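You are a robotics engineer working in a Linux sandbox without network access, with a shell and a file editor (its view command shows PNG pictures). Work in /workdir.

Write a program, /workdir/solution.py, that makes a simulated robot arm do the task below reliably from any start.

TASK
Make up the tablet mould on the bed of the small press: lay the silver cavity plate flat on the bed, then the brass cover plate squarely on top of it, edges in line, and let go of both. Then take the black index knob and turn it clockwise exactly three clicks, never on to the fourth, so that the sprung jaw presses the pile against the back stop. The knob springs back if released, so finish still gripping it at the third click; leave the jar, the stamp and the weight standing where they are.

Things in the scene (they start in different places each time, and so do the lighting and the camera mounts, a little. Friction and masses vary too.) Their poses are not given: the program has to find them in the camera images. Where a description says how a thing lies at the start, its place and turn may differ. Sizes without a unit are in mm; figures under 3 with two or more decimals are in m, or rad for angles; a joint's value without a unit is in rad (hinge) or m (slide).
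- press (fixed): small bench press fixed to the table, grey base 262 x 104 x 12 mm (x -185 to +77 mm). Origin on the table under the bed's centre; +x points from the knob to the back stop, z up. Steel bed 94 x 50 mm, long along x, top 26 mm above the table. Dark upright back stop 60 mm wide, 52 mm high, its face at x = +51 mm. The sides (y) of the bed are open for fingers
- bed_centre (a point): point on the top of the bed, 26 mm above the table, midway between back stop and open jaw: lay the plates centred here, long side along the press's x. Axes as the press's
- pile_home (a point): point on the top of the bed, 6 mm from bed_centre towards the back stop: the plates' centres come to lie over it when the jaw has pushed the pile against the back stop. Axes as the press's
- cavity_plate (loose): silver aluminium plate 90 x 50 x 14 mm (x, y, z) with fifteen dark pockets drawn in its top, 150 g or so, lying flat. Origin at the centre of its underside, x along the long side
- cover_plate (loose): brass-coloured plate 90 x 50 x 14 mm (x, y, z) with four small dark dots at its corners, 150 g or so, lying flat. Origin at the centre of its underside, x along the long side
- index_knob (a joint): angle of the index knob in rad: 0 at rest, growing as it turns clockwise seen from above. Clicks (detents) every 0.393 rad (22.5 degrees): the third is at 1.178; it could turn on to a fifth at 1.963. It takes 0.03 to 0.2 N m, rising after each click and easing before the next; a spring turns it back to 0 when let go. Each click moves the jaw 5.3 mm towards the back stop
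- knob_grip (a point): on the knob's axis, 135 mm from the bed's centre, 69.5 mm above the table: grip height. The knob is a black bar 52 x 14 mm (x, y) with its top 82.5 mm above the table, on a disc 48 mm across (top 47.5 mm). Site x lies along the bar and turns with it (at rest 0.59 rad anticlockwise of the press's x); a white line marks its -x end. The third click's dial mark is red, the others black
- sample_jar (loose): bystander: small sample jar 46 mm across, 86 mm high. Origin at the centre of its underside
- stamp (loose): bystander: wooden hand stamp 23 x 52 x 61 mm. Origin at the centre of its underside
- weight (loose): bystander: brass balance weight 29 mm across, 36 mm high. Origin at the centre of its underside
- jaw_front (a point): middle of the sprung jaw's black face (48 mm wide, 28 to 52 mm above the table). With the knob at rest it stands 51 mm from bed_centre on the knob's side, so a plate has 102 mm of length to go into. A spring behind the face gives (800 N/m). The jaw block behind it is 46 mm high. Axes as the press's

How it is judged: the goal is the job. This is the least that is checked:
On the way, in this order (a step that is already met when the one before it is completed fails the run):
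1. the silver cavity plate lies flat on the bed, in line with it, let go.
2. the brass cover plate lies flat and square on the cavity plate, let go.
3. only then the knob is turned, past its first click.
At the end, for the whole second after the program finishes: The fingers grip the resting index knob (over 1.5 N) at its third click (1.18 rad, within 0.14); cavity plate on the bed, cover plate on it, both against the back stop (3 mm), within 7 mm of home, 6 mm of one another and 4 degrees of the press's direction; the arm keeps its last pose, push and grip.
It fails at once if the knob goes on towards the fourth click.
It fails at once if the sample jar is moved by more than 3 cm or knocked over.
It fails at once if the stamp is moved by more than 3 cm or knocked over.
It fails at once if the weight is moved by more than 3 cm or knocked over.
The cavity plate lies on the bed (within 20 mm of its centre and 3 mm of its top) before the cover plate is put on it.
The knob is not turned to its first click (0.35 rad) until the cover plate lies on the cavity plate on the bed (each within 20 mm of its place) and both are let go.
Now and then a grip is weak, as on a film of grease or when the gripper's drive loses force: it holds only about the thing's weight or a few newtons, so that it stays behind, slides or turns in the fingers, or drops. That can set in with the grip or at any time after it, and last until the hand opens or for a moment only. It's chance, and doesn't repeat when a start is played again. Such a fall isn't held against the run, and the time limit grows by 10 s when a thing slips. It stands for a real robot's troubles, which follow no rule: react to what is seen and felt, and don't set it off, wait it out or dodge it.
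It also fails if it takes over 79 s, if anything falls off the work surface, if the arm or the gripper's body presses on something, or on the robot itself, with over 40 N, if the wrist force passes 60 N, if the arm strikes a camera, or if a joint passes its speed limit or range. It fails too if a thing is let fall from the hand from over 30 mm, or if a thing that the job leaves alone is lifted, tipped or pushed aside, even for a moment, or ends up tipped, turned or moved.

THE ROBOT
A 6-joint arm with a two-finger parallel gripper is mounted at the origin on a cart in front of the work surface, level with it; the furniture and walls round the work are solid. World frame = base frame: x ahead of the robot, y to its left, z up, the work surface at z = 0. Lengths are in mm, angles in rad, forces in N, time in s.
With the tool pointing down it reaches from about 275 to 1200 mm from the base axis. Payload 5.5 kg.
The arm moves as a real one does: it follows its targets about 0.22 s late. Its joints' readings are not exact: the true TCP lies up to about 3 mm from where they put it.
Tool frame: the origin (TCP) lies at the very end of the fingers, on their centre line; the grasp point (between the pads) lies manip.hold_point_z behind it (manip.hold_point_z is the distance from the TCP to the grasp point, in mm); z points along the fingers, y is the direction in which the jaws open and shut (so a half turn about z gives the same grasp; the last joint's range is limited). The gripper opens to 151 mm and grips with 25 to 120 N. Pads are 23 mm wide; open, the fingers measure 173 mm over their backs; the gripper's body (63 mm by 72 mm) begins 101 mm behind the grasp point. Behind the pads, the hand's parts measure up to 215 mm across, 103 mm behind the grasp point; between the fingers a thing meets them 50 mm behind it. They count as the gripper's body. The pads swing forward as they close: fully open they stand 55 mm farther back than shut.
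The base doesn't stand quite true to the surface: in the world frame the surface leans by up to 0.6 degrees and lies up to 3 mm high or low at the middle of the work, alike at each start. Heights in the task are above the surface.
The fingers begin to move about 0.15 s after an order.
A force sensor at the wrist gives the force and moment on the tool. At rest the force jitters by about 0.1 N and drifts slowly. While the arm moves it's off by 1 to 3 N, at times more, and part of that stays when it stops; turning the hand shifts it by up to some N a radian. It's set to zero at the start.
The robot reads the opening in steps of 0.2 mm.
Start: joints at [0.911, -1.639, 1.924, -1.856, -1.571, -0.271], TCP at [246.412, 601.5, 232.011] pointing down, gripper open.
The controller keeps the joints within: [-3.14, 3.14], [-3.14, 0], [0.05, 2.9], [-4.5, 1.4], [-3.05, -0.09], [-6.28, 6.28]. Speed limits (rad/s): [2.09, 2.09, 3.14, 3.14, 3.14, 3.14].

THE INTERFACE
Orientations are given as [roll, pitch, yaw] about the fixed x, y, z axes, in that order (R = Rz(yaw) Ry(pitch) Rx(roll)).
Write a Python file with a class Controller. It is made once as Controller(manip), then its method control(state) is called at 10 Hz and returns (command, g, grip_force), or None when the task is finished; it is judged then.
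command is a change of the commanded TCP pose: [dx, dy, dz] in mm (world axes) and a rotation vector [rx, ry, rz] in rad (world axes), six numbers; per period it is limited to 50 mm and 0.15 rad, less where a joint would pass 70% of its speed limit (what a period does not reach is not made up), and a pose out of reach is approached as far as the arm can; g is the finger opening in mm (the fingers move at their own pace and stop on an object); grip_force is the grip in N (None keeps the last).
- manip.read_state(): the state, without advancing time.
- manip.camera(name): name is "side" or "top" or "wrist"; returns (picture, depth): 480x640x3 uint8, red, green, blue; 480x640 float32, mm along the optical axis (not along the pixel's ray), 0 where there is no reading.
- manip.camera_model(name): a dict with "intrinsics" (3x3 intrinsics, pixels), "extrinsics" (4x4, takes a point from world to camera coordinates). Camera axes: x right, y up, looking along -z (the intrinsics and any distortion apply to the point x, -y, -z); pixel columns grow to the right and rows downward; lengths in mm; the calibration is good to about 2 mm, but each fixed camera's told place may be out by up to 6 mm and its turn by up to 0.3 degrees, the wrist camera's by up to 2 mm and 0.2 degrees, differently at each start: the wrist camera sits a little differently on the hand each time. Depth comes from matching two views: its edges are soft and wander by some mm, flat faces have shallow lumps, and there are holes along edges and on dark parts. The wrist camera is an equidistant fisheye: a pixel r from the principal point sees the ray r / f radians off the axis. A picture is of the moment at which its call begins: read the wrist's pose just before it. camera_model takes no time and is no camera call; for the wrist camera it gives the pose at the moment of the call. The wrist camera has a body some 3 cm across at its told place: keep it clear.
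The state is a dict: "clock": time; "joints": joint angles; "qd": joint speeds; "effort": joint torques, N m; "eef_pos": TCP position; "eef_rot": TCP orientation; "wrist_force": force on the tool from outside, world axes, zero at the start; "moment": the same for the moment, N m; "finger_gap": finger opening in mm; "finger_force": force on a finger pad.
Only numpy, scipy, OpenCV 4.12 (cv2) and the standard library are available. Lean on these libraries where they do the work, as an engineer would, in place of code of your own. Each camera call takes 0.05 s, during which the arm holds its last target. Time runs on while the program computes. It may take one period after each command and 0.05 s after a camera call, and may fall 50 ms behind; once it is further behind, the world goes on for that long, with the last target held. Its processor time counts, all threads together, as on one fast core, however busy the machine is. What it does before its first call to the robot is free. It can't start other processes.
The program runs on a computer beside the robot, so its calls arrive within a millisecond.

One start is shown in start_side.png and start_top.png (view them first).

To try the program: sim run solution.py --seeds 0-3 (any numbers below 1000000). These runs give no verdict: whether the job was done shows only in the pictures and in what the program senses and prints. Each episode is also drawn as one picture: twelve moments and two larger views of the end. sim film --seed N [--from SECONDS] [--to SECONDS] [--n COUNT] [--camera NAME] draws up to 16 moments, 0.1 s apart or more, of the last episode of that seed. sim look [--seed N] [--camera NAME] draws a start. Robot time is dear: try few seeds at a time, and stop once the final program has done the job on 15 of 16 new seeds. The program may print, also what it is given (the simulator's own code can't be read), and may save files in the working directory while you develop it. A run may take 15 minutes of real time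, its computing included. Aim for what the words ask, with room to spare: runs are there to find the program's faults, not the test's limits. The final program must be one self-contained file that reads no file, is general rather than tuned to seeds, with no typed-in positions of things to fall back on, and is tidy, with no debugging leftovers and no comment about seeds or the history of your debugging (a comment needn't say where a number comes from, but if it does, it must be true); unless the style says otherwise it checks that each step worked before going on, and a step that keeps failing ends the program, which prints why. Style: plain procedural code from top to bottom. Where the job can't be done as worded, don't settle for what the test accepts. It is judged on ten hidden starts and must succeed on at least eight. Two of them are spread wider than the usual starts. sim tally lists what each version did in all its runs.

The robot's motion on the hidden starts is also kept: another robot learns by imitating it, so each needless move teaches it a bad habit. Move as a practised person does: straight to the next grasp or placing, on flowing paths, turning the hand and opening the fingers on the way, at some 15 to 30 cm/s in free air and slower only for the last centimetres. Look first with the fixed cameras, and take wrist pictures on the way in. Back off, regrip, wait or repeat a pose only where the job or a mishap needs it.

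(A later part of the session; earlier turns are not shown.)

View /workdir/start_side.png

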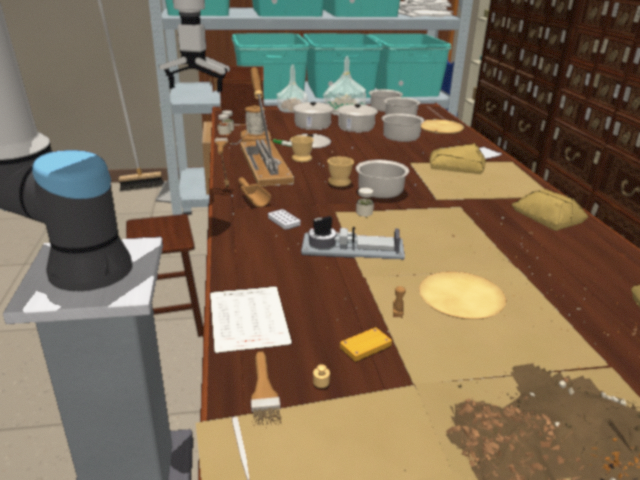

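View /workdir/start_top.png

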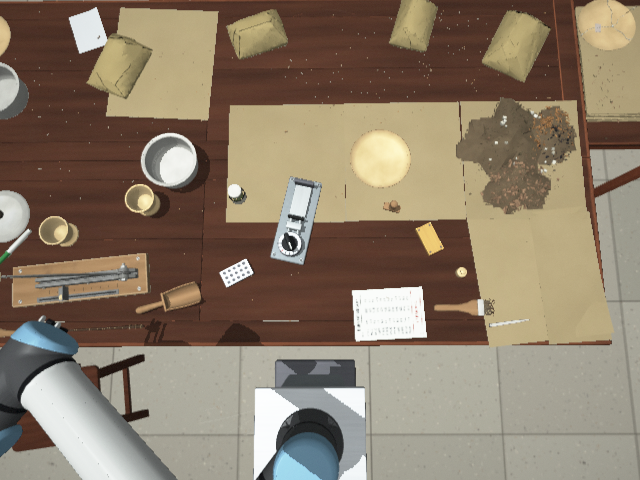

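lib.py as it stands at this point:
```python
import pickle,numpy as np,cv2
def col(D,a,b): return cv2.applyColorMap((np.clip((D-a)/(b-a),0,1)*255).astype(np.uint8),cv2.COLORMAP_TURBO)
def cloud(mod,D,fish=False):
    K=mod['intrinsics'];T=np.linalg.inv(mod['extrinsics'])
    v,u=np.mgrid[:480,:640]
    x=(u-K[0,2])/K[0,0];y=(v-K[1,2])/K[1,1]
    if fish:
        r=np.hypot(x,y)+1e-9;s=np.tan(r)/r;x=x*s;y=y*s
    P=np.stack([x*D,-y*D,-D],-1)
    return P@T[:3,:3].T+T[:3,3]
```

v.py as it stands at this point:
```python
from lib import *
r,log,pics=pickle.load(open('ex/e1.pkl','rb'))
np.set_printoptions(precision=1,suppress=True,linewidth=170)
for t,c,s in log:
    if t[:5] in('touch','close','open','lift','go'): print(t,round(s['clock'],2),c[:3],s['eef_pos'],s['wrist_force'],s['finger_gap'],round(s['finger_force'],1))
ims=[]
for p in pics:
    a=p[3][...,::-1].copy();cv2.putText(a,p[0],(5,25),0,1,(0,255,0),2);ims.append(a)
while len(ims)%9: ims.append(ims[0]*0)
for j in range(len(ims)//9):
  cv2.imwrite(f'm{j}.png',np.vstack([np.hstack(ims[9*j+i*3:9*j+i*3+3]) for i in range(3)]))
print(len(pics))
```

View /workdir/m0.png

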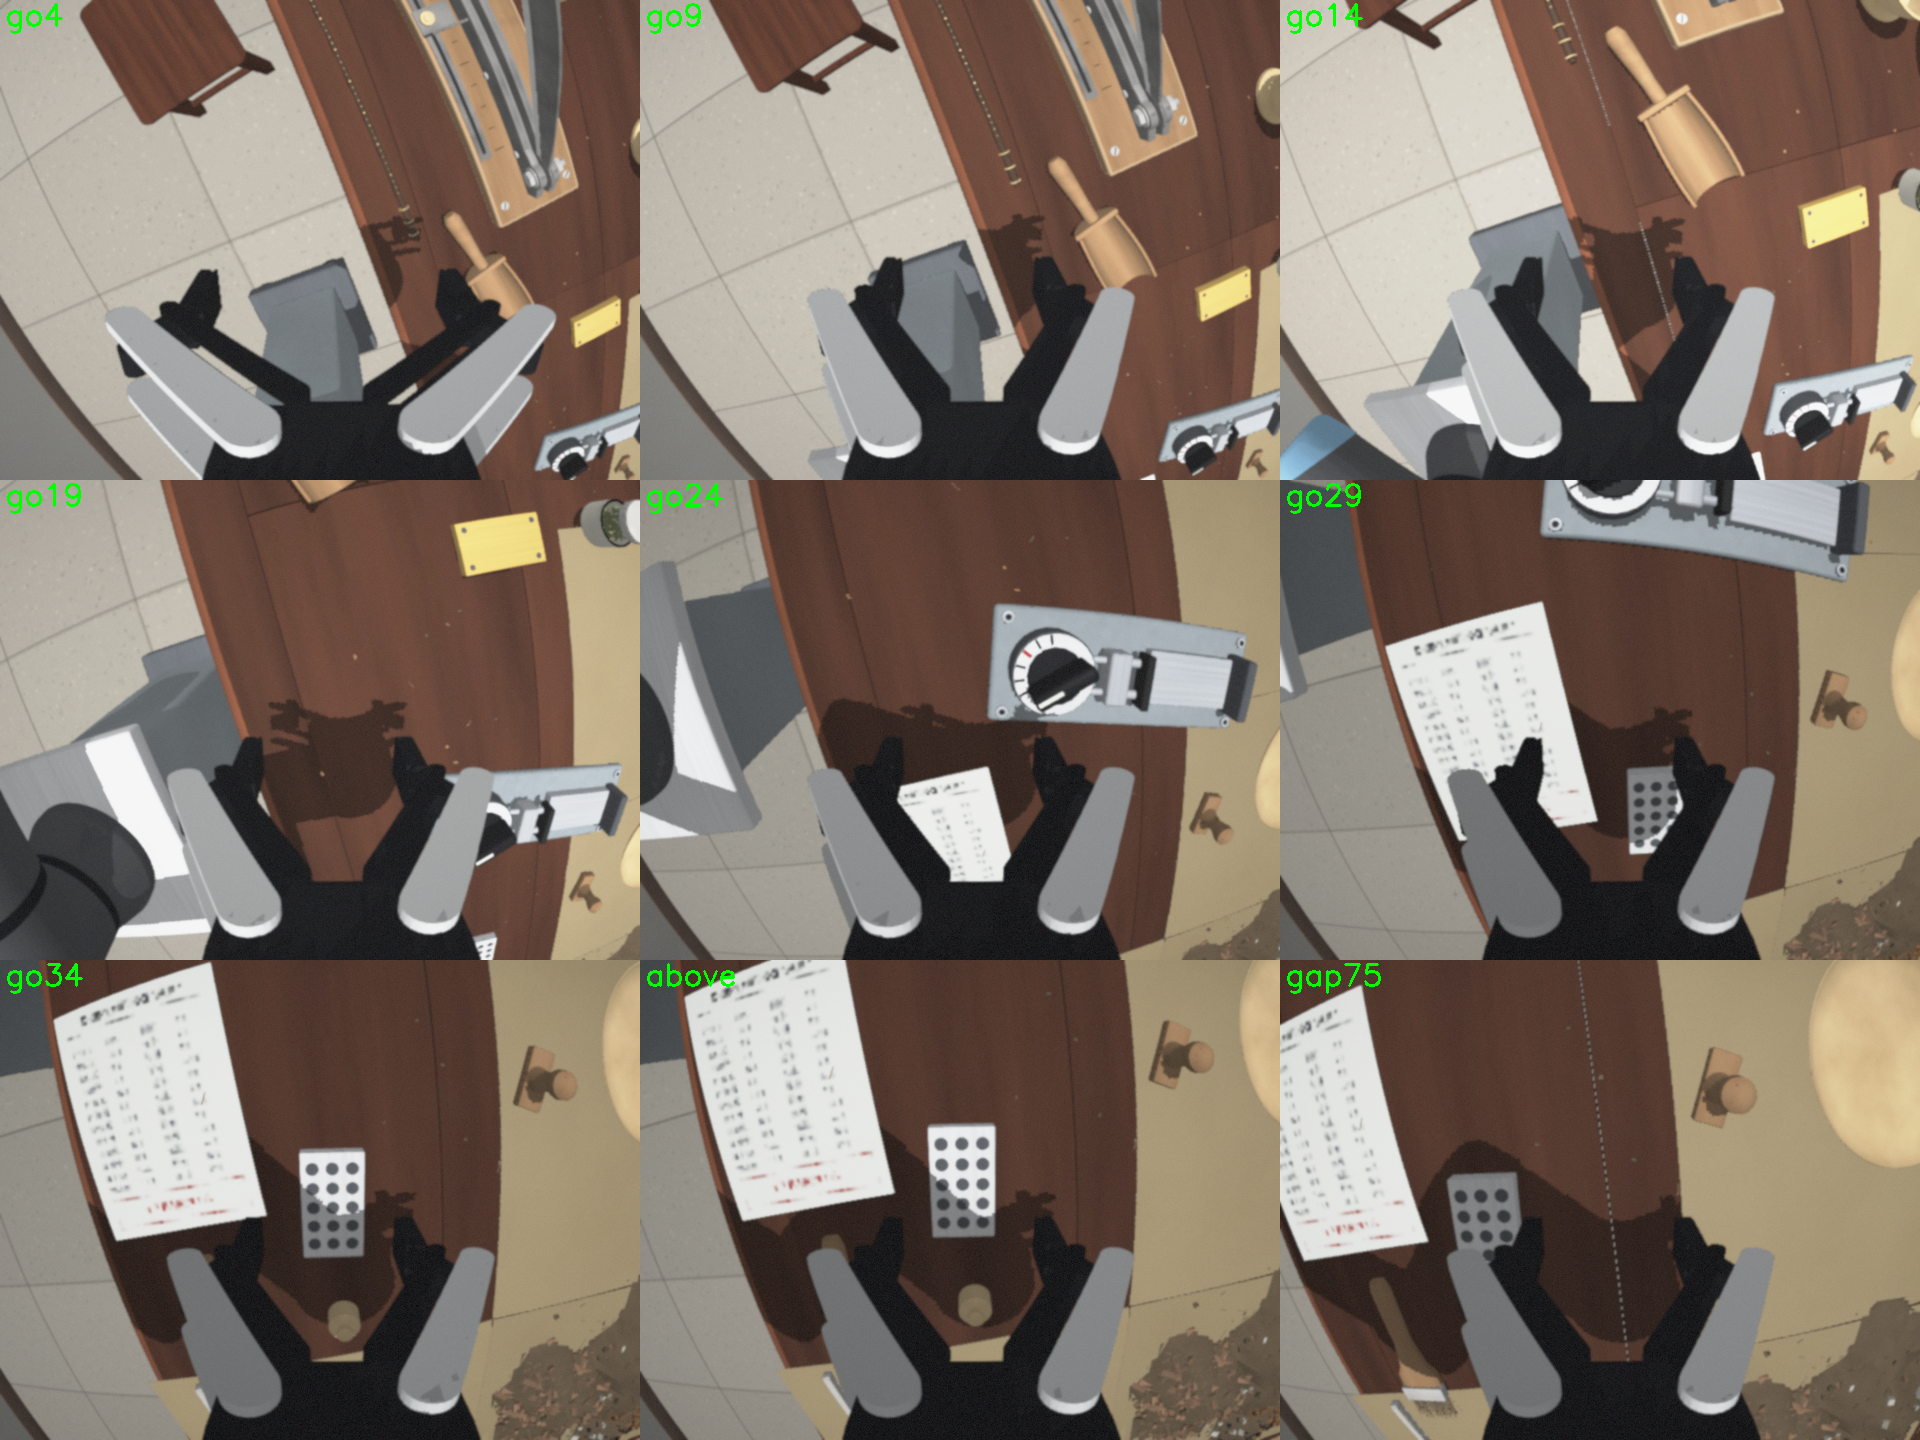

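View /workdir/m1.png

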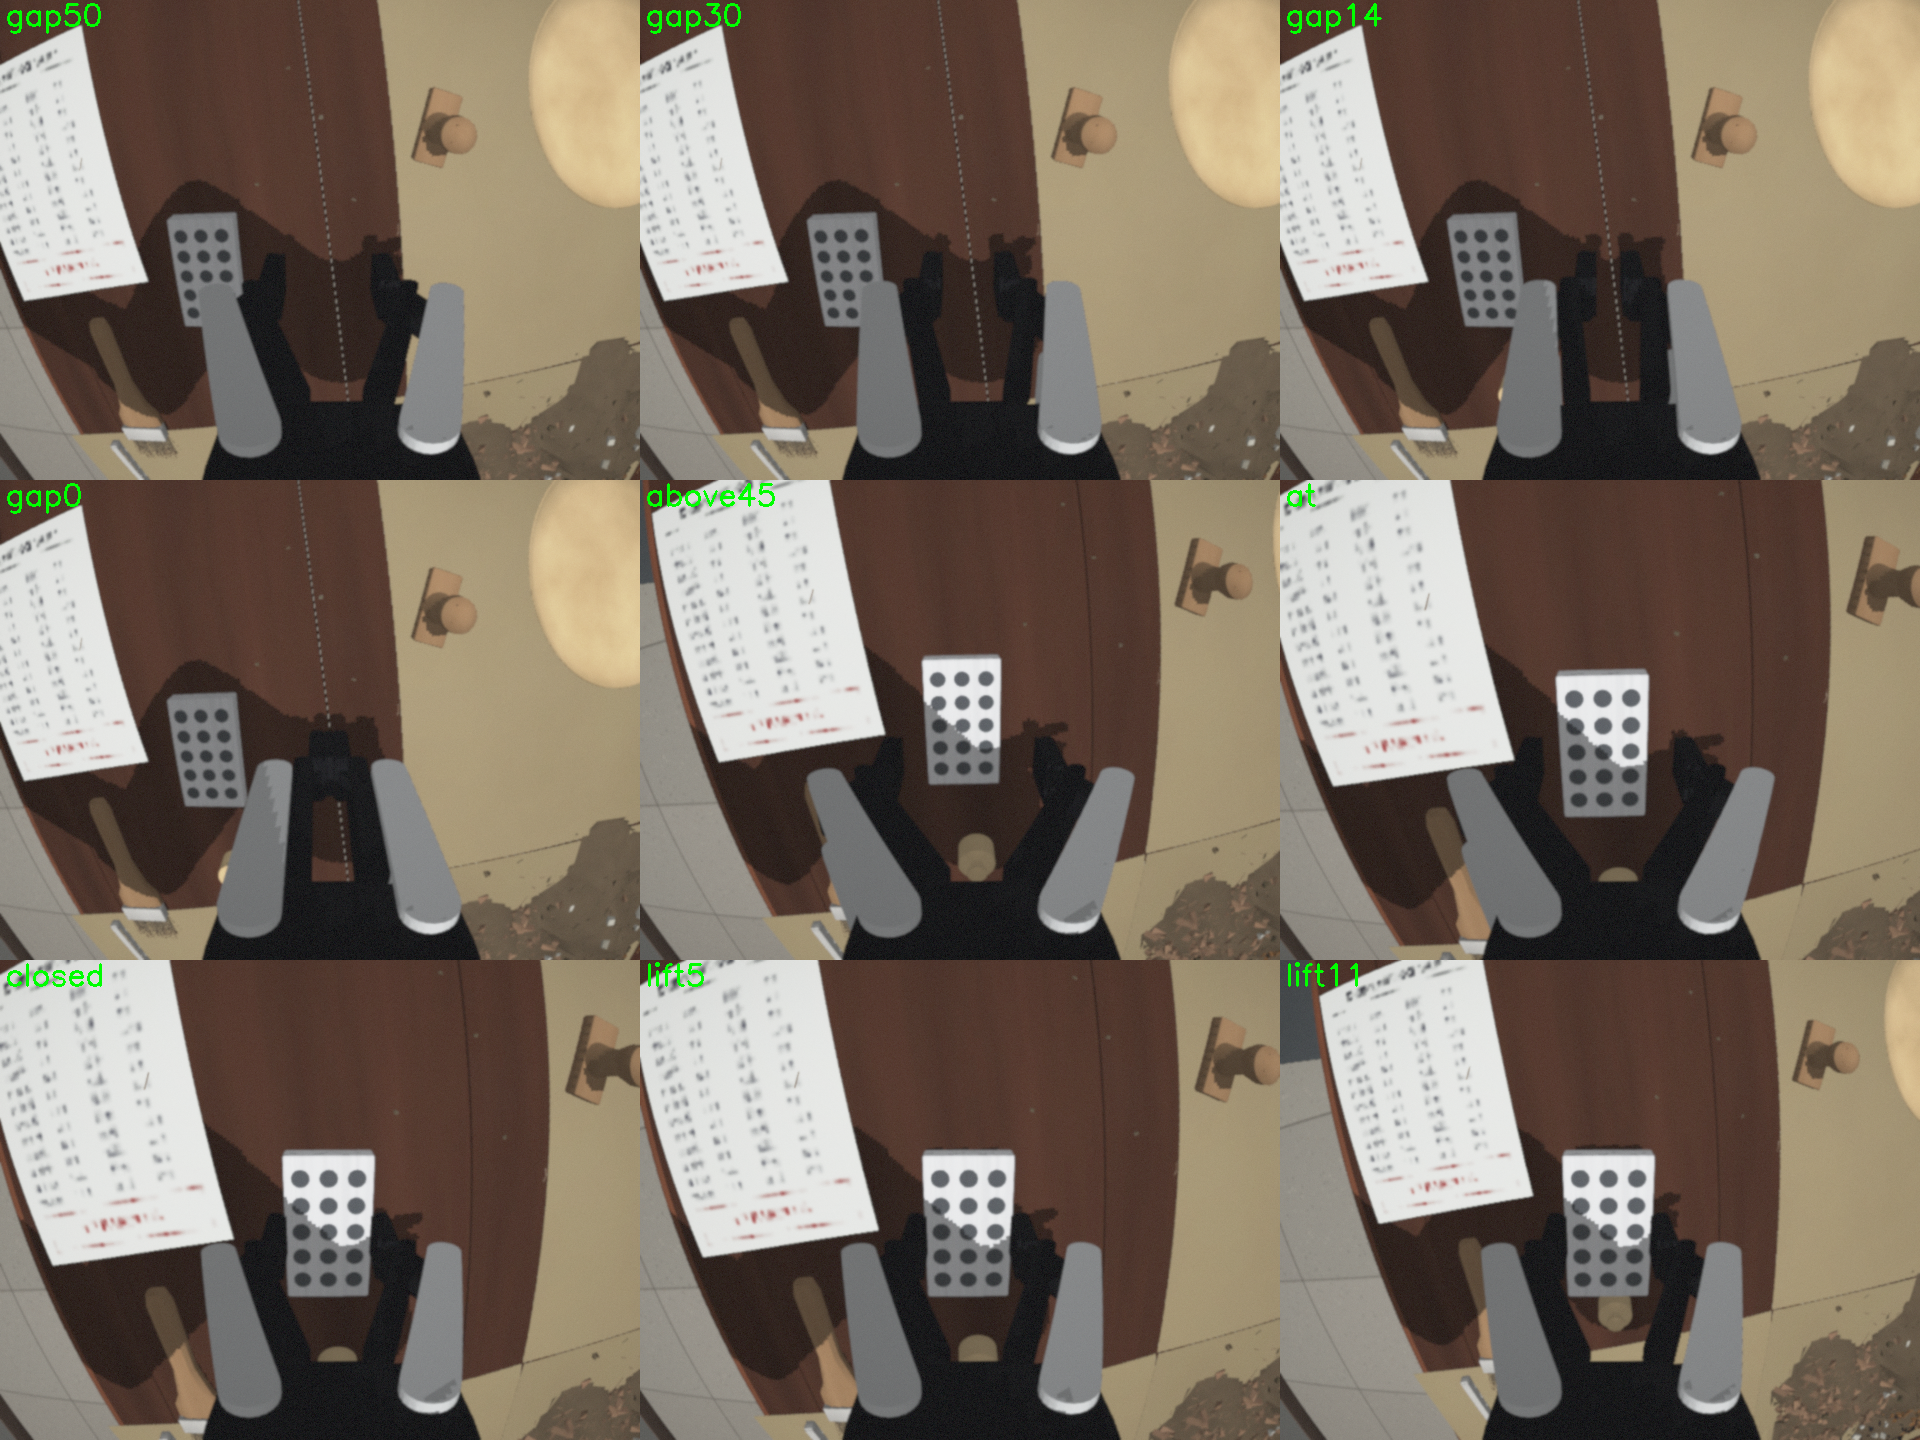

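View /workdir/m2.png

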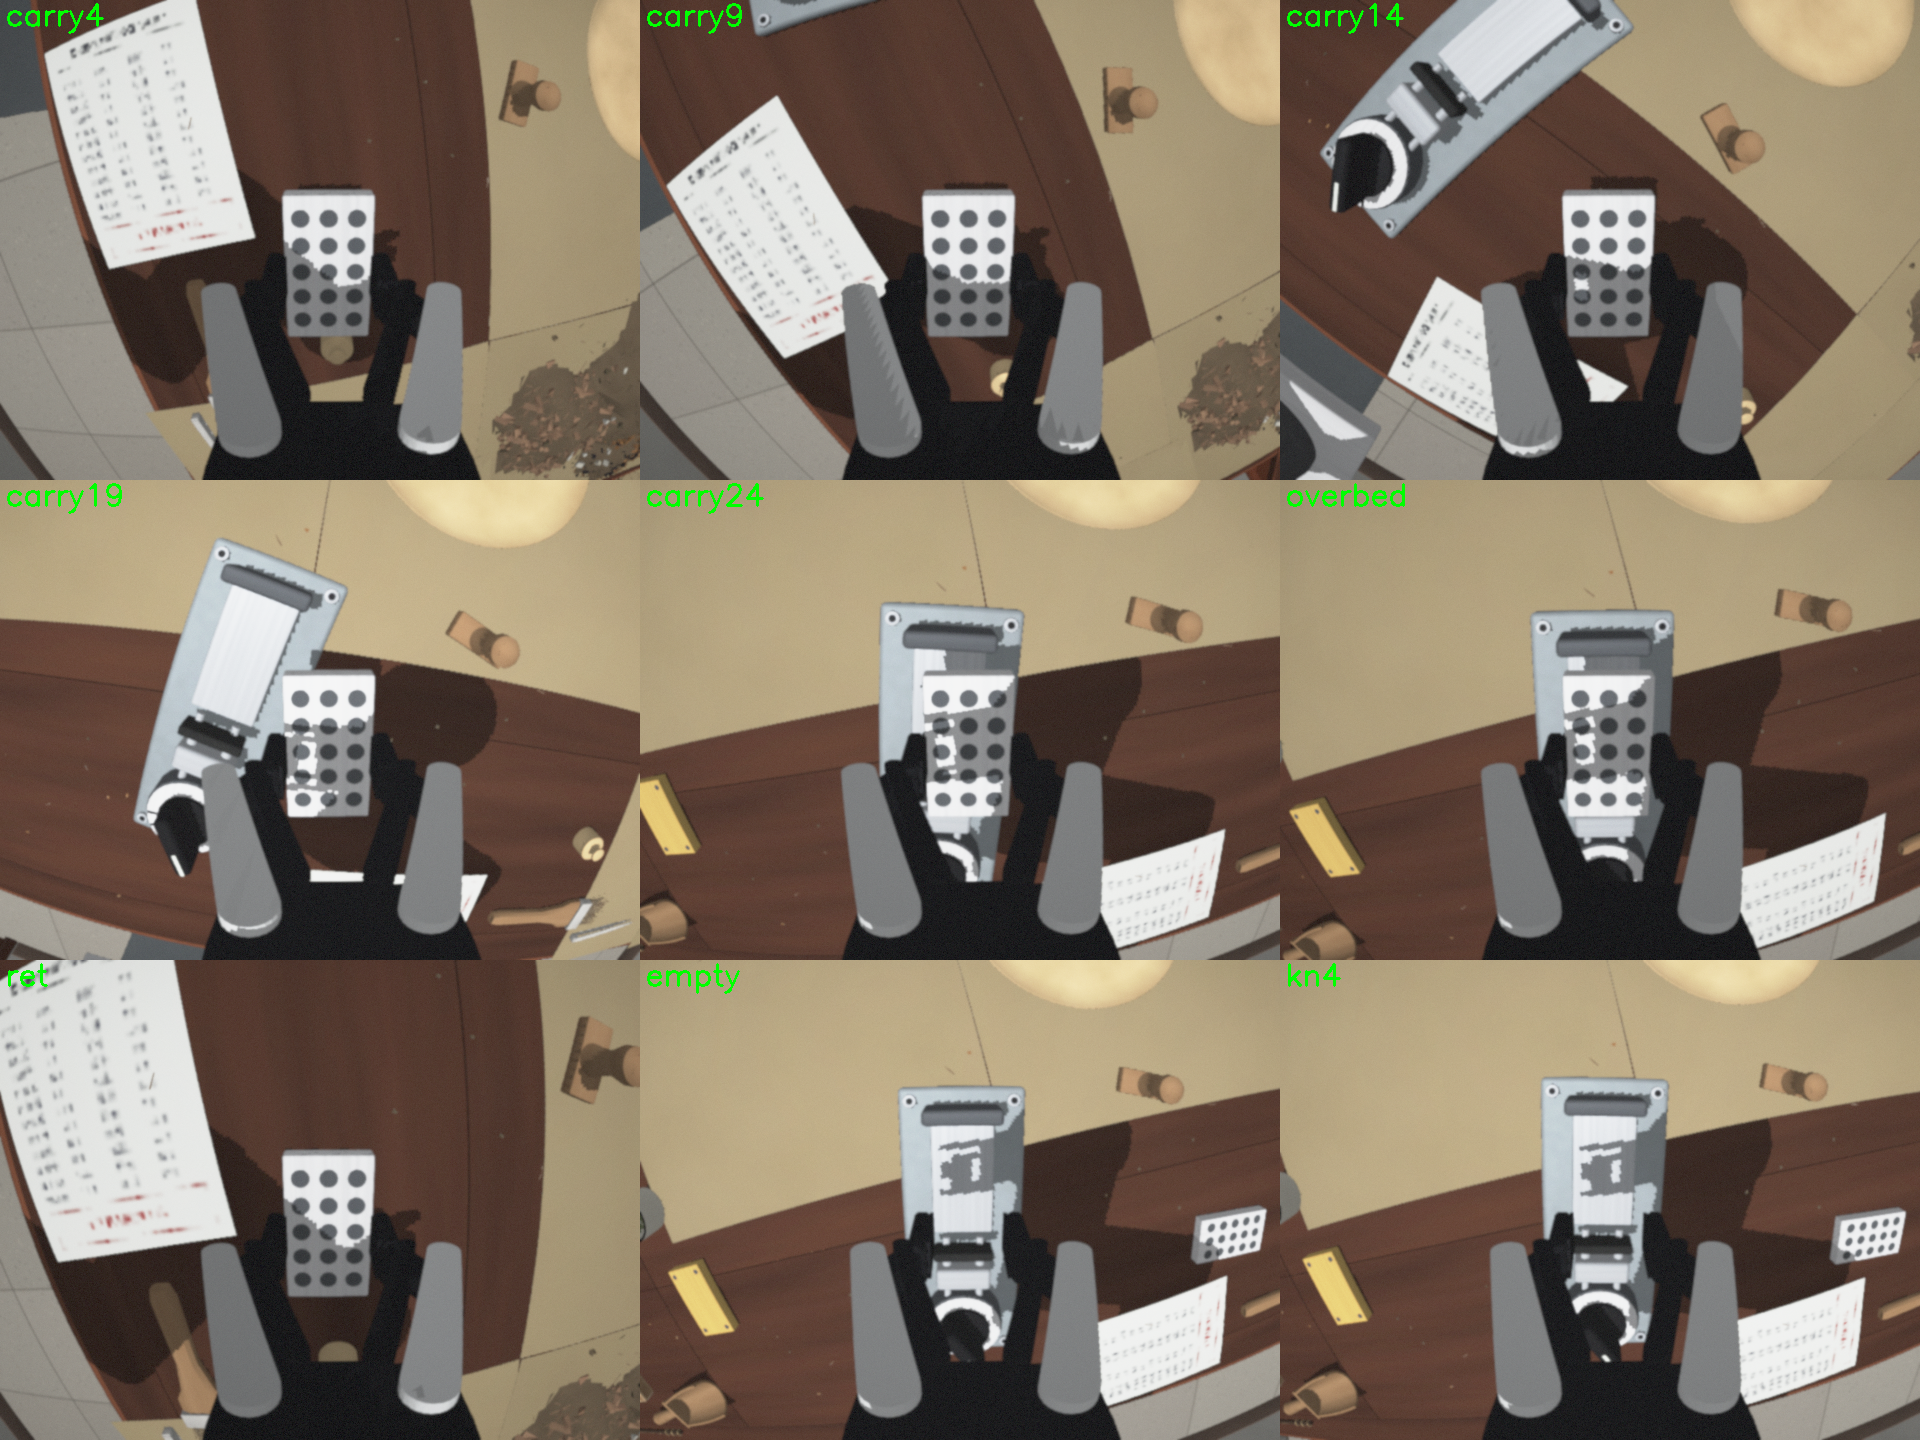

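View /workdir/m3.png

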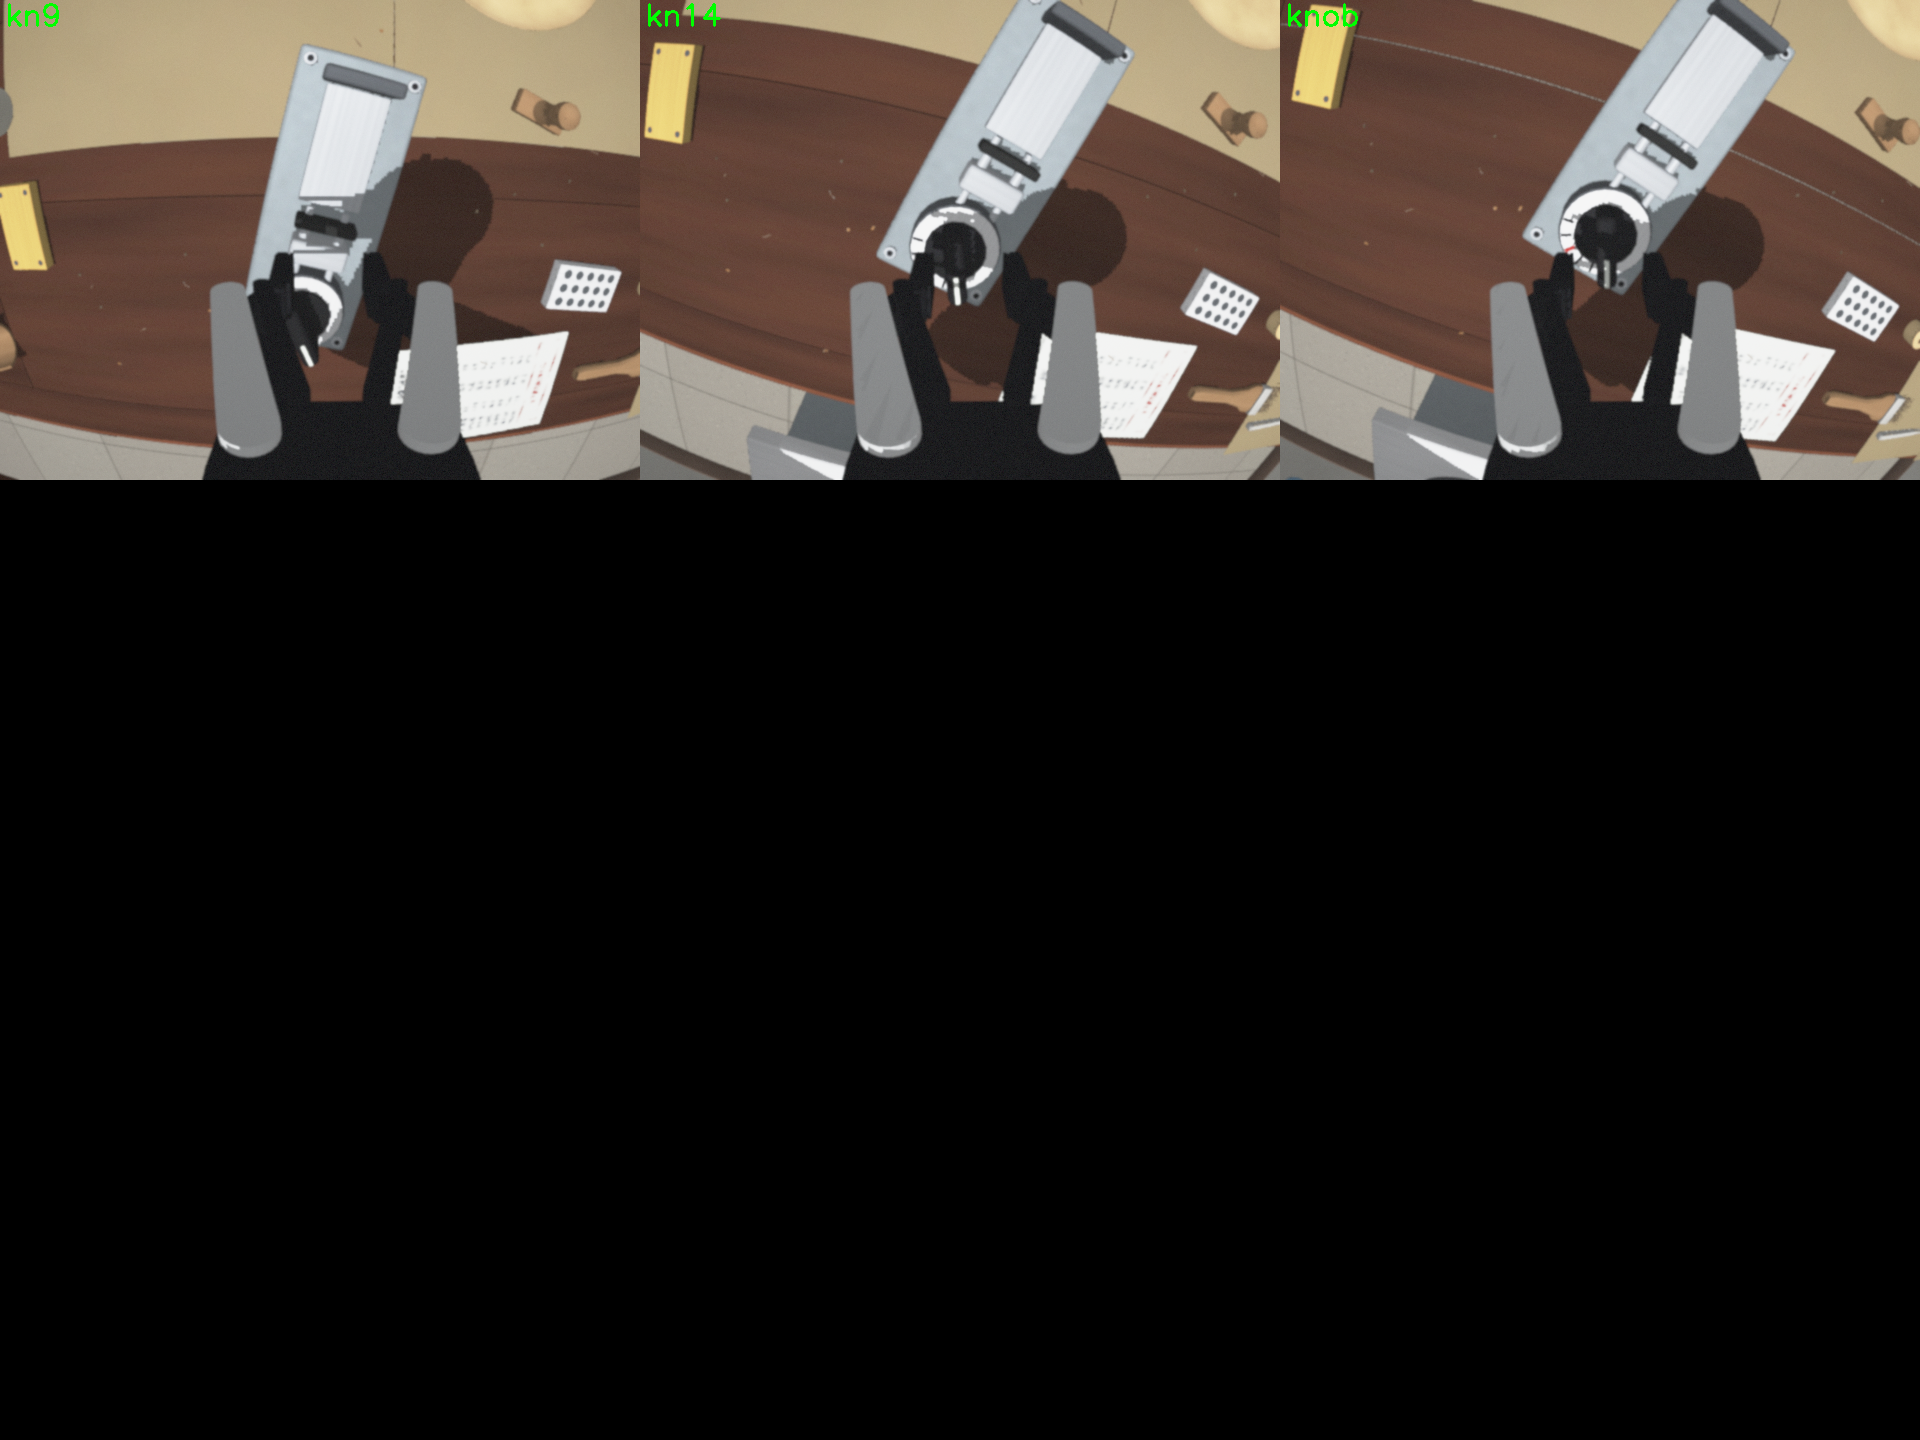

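```bash
cd /workdir; cat >> lib.py <<'E'
def proj(mod,P,fish=True):
    E=mod['extrinsics'];K=mod['intrinsics'];c=P@E[:3,:3].T+E[:3,3]
    x=c[...,0]/-c[...,2];y=c[...,1]/c[...,2]
    if fish:
        r=np.hypot(x,y)+1e-9;s=np.arctan(r)/r;x=x*s;y=y*s
    return np.stack([K[0,0]*x+K[0,2],K[1,1]*y+K[1,2]],-1)
E
cat > v.py <<'E'
from lib import *
r,log,pics=pickle.load(open('ex/e1.pkl','rb'));pics={p[0]:p for p in pics}
ims=[]
for t in ('go24','above','closed','carry19','overbed','knob'):
    _,st,mod,im,D=pics[t];P=cloud(mod,D,True);h=col(P[...,2],-10,100 if t!='above' and t!='closed' else 25);h[D==0]=0;ims.append(h)
cv2.imwrite('m0.png',np.vstack([np.hstack(ims[:3]),np.hstack(ims[3:])]))
ims=[]
for t,z in (('go24',12),('go24',45),('knob',12),('knob',45)):
    _,st,mod,im,D=pics[t];x,y,a,_=r['press'];a=-.245
    Y,X=np.mgrid[80:-80:-.25,-205:95:.25]
    W=np.stack([x+X*np.cos(a)-Y*np.sin(a),y+X*np.sin(a)+Y*np.cos(a),X*0+z],-1);uv=proj(mod,W).astype('f4')
    ims.append(cv2.remap(im[...,::-1],uv,None,cv2.INTER_CUBIC))
cv2.imwrite('m1.png',np.vstack([np.hstack(ims[:2]),np.hstack(ims[2:])]))
E
python3 v.py
```

View /workdir/m0.png

View /workdir/m1.png

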